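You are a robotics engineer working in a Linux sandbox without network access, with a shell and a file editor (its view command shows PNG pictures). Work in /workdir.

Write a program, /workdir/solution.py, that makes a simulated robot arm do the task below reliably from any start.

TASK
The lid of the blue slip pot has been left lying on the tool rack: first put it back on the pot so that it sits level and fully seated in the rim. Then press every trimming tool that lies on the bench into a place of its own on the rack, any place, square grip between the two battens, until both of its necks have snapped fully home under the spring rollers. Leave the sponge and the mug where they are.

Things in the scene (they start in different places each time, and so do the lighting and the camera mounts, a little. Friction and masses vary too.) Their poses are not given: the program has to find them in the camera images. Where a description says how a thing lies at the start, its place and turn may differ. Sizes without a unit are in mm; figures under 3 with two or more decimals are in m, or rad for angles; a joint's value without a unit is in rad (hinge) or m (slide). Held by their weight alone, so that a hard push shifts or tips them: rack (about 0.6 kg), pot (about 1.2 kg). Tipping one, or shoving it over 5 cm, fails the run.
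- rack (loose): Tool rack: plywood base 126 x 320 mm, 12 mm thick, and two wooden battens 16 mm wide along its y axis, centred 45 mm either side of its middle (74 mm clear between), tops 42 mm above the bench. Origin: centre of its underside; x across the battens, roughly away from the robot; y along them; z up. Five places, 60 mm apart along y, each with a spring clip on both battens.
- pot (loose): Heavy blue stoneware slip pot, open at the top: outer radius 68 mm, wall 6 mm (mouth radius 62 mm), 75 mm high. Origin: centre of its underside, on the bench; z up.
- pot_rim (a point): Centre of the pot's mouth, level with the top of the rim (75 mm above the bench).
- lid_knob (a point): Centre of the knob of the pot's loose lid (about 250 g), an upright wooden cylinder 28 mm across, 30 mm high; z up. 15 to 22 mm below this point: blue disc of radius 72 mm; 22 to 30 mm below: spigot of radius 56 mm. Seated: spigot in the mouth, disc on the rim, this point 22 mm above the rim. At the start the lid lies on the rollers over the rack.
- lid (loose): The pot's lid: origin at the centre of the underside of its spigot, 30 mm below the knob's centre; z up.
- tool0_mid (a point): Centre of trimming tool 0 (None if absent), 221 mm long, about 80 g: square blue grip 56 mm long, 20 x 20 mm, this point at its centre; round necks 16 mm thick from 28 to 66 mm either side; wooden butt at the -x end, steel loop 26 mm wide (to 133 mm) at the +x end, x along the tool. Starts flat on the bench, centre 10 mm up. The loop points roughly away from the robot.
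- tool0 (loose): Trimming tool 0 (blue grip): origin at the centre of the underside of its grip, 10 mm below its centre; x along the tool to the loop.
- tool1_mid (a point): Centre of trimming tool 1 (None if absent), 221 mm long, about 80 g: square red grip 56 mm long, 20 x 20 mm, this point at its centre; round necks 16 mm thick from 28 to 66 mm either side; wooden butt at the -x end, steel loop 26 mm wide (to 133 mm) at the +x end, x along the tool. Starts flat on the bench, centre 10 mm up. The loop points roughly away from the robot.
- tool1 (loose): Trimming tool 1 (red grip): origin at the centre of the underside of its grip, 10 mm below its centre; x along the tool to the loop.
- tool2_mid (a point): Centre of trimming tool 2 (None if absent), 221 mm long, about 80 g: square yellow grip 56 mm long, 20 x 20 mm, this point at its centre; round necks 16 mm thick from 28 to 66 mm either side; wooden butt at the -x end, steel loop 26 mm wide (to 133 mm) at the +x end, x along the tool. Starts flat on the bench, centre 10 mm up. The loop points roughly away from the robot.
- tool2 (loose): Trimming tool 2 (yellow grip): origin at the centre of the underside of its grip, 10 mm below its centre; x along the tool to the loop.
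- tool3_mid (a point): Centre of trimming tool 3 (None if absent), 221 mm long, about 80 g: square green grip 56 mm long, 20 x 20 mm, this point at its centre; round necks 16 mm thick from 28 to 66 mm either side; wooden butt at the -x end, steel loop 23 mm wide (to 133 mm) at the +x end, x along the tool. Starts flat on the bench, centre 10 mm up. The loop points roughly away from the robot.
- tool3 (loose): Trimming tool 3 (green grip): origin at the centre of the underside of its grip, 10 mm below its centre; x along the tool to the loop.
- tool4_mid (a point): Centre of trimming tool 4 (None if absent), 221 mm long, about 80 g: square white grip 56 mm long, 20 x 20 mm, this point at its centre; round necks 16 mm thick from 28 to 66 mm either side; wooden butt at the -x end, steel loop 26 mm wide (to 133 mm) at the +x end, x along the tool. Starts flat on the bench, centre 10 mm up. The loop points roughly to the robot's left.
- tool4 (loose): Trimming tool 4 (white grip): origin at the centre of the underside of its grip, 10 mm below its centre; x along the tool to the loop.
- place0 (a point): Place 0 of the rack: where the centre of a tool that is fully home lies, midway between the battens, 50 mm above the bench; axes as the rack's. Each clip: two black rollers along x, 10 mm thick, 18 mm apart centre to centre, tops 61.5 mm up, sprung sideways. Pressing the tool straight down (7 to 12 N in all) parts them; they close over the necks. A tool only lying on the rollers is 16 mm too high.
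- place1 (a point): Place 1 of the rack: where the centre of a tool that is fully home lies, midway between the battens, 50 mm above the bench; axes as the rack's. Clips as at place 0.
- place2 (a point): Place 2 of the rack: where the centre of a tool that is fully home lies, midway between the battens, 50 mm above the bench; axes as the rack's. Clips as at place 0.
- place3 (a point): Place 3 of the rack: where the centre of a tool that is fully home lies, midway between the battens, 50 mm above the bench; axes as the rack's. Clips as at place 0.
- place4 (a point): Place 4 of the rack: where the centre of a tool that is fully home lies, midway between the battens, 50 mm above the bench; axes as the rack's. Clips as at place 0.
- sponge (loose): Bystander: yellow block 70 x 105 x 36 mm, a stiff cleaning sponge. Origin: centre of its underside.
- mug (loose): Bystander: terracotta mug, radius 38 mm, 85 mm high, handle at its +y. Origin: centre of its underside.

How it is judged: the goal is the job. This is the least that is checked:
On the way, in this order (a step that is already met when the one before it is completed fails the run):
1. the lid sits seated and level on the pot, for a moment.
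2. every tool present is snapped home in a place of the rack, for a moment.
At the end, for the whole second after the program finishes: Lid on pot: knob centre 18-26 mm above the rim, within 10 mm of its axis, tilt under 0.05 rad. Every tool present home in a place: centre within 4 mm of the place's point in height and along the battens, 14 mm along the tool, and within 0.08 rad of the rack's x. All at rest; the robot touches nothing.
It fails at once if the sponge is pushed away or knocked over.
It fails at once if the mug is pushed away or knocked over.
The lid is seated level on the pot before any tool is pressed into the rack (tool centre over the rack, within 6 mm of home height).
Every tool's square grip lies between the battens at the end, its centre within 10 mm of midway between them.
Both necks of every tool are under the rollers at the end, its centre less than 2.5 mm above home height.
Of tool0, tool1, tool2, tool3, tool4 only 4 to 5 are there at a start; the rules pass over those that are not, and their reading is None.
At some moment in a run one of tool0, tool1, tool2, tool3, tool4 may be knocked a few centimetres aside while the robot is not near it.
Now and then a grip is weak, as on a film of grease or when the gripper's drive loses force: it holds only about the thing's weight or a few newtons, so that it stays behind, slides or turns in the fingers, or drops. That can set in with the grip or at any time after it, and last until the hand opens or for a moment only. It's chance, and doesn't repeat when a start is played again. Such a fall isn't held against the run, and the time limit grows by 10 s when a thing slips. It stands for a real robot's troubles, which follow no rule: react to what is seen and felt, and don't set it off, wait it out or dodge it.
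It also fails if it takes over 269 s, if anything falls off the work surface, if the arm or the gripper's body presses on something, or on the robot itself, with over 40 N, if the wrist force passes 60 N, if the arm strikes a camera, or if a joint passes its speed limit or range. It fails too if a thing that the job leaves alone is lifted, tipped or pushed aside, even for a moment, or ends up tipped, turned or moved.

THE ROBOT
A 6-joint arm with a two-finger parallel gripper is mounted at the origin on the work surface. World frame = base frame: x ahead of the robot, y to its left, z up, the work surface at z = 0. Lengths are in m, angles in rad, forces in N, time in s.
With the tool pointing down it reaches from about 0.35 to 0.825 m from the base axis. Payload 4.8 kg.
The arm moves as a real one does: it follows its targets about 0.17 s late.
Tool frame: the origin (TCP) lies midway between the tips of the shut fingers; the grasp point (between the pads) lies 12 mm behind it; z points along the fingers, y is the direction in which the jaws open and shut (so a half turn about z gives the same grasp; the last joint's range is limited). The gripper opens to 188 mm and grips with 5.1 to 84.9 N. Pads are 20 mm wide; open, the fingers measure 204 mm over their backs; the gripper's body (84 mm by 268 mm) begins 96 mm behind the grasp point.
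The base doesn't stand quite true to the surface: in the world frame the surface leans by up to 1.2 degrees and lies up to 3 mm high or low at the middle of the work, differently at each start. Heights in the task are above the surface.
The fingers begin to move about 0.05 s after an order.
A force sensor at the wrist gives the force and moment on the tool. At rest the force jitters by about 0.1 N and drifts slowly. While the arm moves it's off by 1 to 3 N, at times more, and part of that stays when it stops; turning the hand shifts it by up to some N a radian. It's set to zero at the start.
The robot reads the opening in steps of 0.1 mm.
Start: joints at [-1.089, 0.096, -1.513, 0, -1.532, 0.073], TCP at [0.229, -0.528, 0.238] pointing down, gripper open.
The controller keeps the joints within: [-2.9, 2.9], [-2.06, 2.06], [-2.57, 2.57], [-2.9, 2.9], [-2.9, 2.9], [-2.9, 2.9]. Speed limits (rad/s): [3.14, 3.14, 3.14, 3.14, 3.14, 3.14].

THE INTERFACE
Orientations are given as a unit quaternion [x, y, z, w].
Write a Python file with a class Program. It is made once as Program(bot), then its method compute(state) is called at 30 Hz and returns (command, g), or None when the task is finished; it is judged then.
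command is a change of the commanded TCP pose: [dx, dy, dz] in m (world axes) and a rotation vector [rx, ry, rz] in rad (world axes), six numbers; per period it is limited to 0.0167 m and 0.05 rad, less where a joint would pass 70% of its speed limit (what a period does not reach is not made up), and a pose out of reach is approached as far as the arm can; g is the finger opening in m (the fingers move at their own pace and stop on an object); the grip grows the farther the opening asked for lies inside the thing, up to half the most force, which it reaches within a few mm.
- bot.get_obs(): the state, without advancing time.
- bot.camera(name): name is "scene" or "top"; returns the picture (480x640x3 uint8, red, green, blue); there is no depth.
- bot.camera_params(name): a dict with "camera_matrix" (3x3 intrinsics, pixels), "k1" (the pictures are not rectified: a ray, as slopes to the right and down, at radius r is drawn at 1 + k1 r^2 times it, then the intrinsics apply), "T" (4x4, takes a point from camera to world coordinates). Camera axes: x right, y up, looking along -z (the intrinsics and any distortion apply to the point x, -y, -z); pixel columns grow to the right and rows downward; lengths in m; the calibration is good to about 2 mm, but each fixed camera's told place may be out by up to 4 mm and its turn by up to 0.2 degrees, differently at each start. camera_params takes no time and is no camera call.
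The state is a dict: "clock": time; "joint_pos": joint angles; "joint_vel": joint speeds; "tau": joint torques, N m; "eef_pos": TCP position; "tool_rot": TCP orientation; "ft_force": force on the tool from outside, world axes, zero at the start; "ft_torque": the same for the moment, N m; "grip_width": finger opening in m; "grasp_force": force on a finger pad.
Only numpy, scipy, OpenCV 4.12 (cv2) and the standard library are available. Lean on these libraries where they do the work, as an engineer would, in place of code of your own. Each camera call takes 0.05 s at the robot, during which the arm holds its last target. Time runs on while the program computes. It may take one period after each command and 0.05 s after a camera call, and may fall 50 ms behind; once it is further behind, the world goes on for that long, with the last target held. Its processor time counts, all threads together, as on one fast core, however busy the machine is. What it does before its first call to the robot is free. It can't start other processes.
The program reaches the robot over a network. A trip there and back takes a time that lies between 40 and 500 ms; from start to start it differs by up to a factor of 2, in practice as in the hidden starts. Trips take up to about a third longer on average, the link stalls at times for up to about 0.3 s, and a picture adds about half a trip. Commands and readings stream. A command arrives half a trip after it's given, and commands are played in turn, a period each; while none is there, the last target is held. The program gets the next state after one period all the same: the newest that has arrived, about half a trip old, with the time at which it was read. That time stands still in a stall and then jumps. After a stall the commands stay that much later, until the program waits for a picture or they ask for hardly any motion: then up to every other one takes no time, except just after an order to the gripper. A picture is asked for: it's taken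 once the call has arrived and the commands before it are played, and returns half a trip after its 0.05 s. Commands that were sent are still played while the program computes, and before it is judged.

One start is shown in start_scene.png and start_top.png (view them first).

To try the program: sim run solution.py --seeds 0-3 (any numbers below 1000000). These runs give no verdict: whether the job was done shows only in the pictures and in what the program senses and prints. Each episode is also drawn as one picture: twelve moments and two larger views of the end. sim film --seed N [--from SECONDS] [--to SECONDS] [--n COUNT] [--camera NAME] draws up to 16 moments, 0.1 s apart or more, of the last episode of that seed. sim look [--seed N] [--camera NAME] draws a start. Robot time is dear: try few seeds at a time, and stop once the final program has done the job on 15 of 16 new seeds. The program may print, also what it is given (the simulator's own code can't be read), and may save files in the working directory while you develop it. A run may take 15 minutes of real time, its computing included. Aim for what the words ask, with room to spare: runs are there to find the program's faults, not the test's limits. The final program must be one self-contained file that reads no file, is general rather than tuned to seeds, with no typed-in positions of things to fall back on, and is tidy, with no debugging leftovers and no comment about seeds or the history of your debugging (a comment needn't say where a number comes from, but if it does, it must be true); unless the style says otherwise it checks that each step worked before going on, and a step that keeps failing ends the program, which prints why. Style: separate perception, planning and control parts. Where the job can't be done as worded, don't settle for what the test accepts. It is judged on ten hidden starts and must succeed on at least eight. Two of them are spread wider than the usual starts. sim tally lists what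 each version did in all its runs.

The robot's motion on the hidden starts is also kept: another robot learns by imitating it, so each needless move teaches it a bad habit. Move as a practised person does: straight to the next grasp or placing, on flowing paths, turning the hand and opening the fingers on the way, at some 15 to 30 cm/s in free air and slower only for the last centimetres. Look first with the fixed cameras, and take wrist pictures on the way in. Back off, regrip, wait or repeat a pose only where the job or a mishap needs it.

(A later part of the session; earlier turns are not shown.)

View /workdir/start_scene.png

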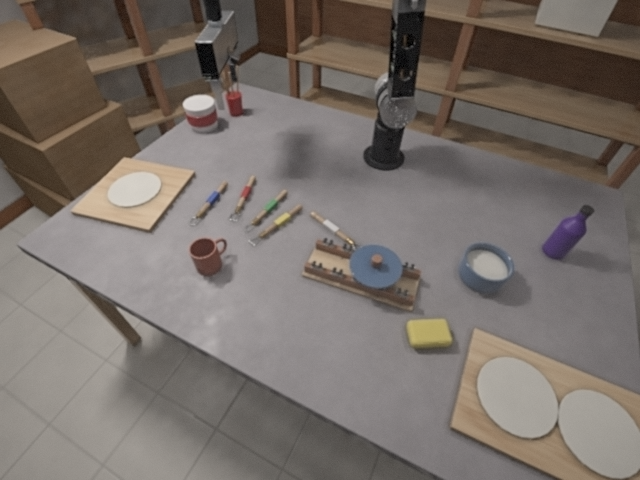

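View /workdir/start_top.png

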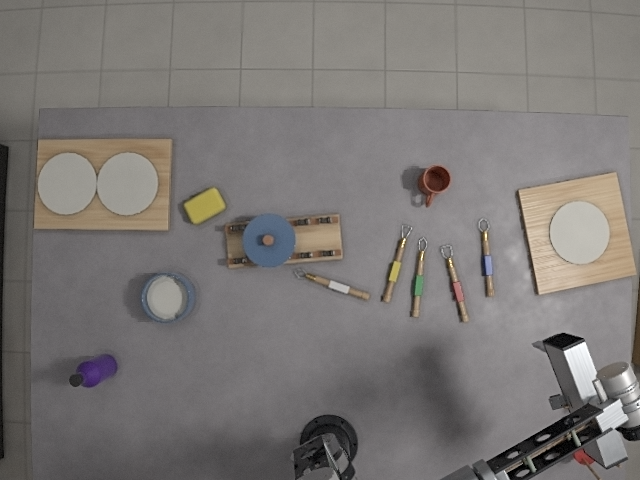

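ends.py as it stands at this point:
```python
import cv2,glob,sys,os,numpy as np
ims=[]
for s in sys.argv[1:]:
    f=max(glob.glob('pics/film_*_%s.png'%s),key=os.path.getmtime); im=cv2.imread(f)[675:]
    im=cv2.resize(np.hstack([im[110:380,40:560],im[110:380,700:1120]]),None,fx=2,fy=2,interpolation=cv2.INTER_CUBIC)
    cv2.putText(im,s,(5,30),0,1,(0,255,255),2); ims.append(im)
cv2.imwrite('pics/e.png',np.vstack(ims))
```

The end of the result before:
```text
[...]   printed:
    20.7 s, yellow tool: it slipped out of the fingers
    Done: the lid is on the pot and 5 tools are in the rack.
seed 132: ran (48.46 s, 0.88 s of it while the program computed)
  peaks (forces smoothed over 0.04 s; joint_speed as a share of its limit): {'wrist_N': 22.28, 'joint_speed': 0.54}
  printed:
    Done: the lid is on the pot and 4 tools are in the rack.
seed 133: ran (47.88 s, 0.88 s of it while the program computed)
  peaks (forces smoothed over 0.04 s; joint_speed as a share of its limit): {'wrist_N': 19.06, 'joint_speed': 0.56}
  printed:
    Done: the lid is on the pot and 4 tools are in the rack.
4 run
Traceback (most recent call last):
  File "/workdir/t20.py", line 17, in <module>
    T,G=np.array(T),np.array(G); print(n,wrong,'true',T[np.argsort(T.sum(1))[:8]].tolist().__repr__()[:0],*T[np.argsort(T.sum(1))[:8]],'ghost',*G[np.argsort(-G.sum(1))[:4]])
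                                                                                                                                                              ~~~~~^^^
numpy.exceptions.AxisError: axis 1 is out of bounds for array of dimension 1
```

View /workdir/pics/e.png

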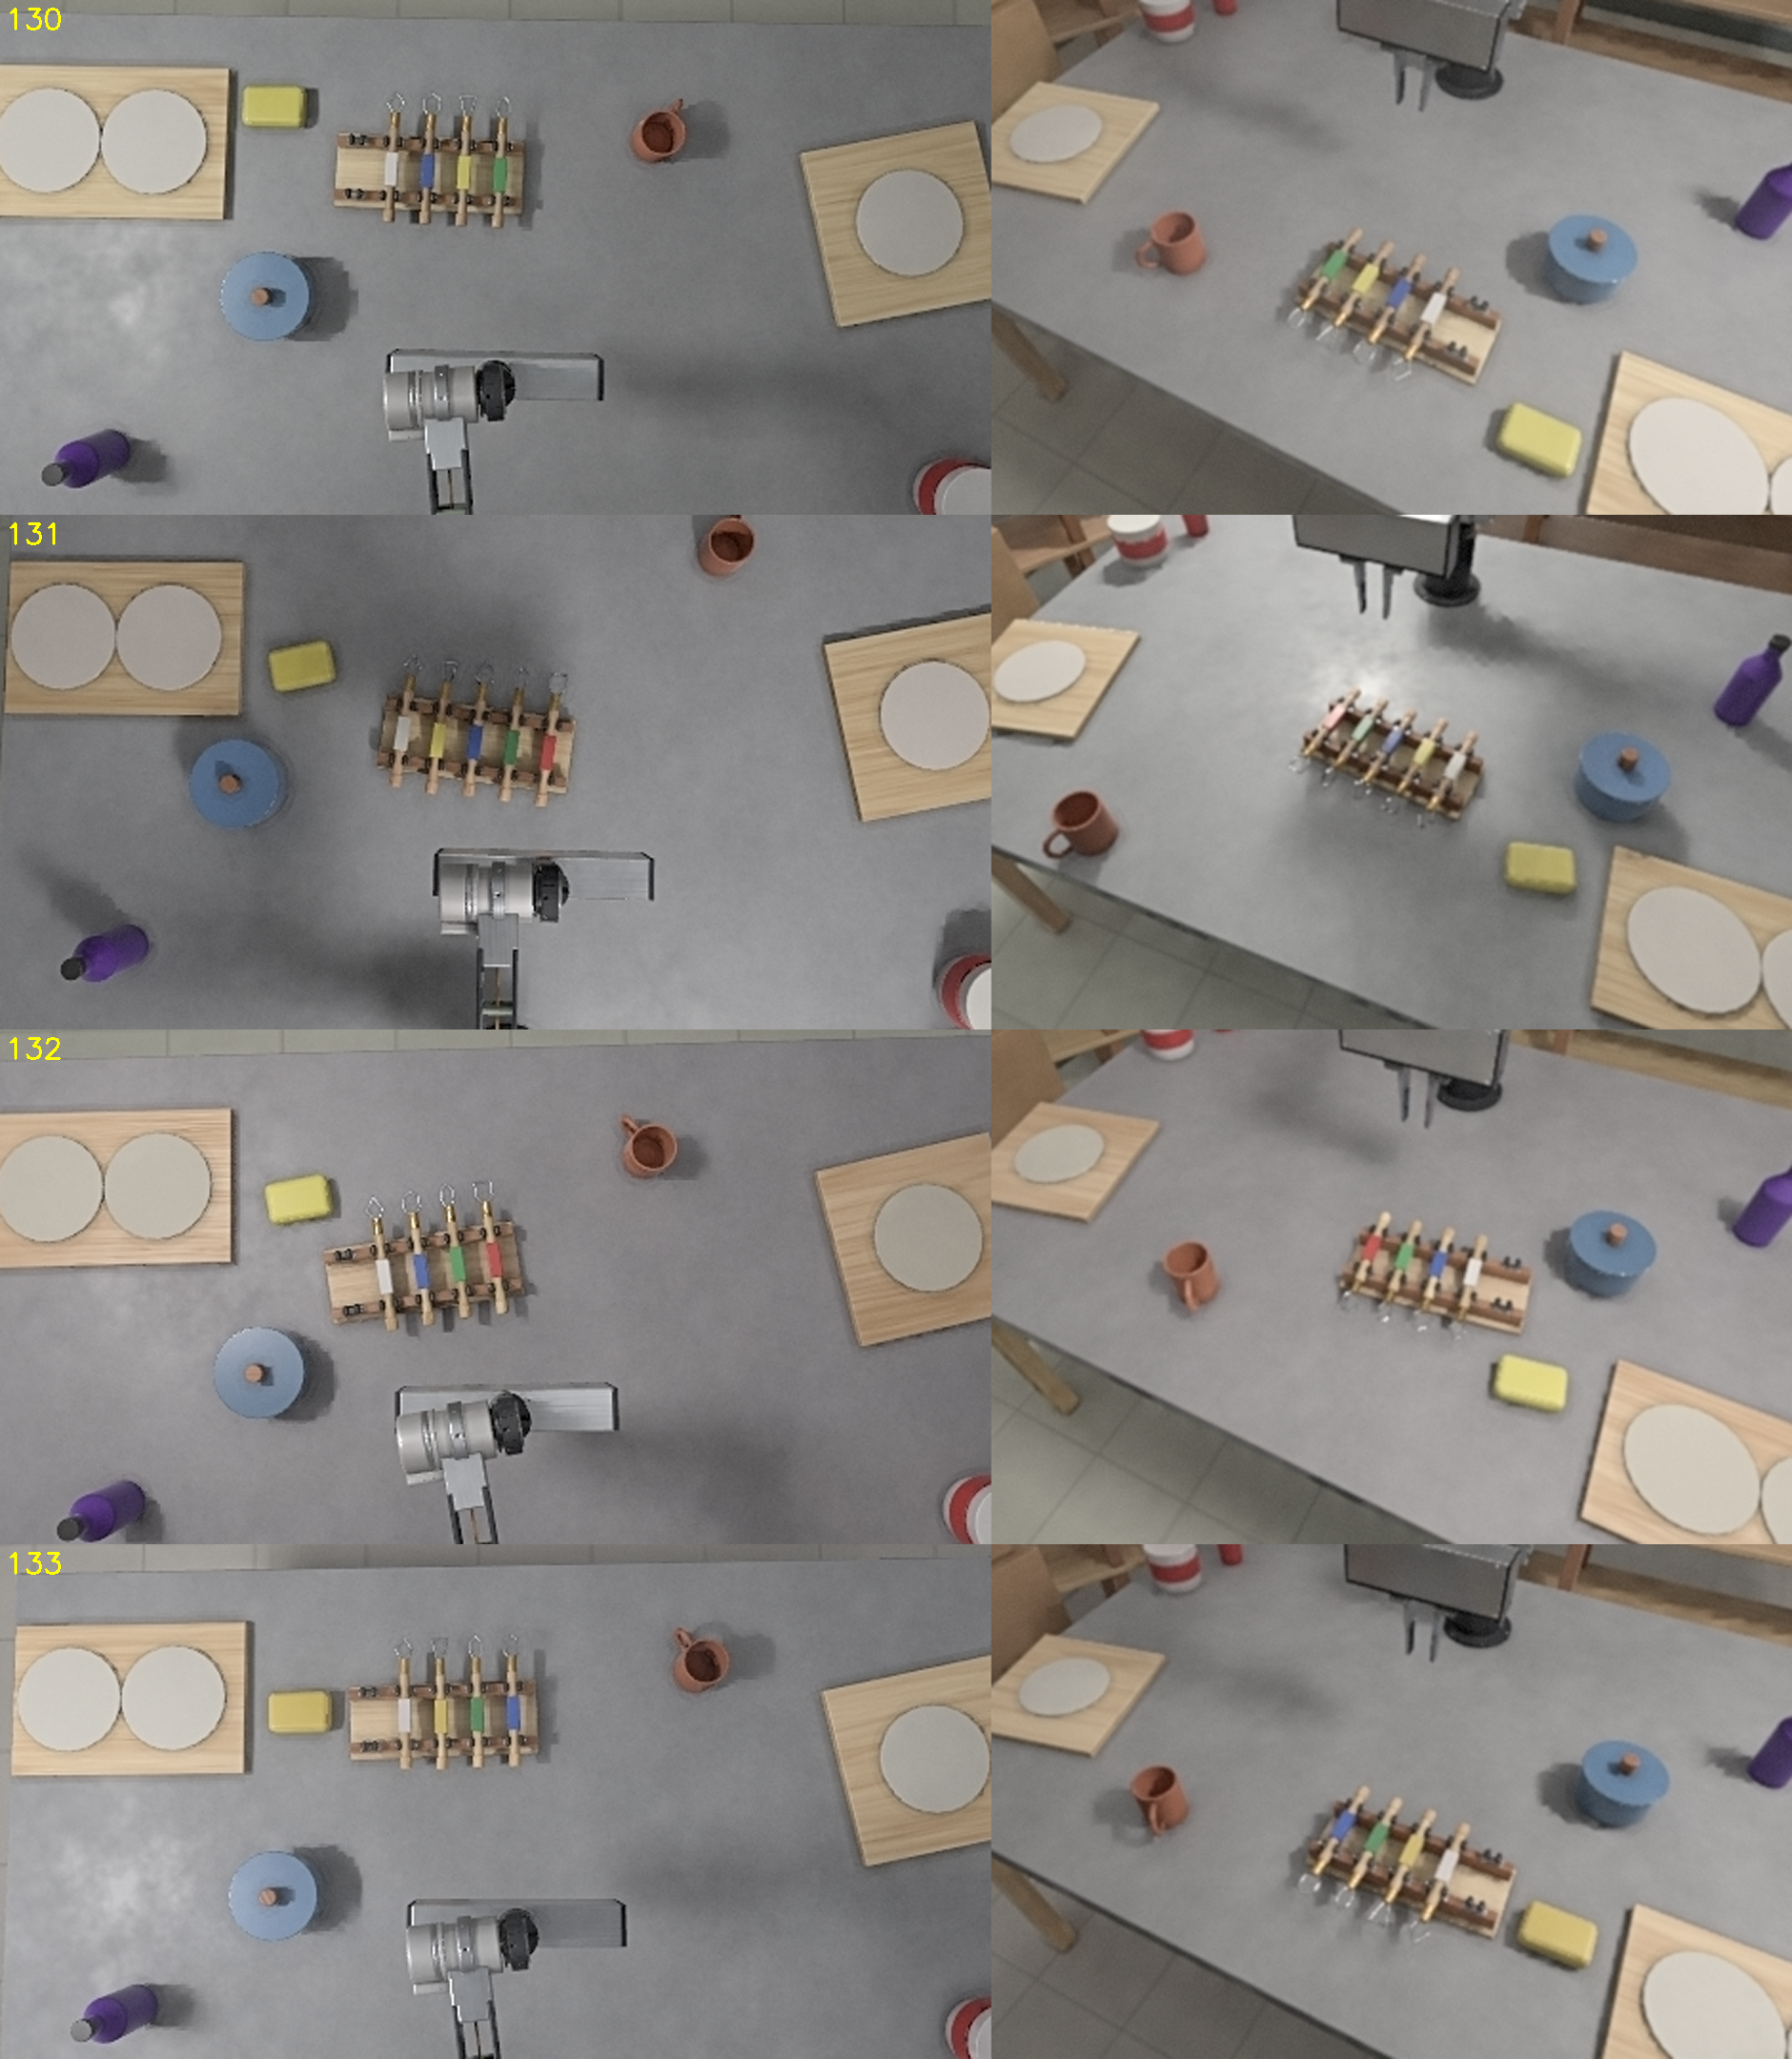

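```bash
cd /workdir && sim run solution.py --seeds 134-137 | grep -v drawn; python3 ends.py 134 135 136 137
```

View /workdir/pics/e.png

```text
seed 134: ran (42.99 s, 0.97 s of it while the program computed)
  peaks (forces smoothed over 0.04 s; joint_speed as a share of its limit): {'wrist_N': 21.51, 'joint_speed': 0.51}
  printed:
    Done: the lid is on the pot and 4 tools are in the rack.
seed 135: ran (44.64 s, 1.2 s of it while the program computed)
  peaks (forces smoothed over 0.04 s; joint_speed as a share of its limit): {'wrist_N': 21.01, 'joint_speed': 0.49}
  printed:
    Done: the lid is on the pot and 4 tools are in the rack.
seed 136: ran (43.63 s, 0.81 s of it while the program computed)
  peaks (forces smoothed over 0.04 s; joint_speed as a share of its limit): {'wrist_N': 20.64, 'joint_speed': 0.47}
  printed:
    Done: the lid is on the pot and 4 tools are in the rack.
seed 137: ran (62.39 s, 1.34 s of it while the program computed)
  peaks (forces smoothed over 0.04 s; joint_speed as a share of its limit): {'wrist_N': 22.97, 'joint_speed': 0.54}
  printed:
    54.6 s, yellow tool: it lies too high, pushing it home
    Done: the lid is on the pot and 5 tools are in the rack.
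4 run
```

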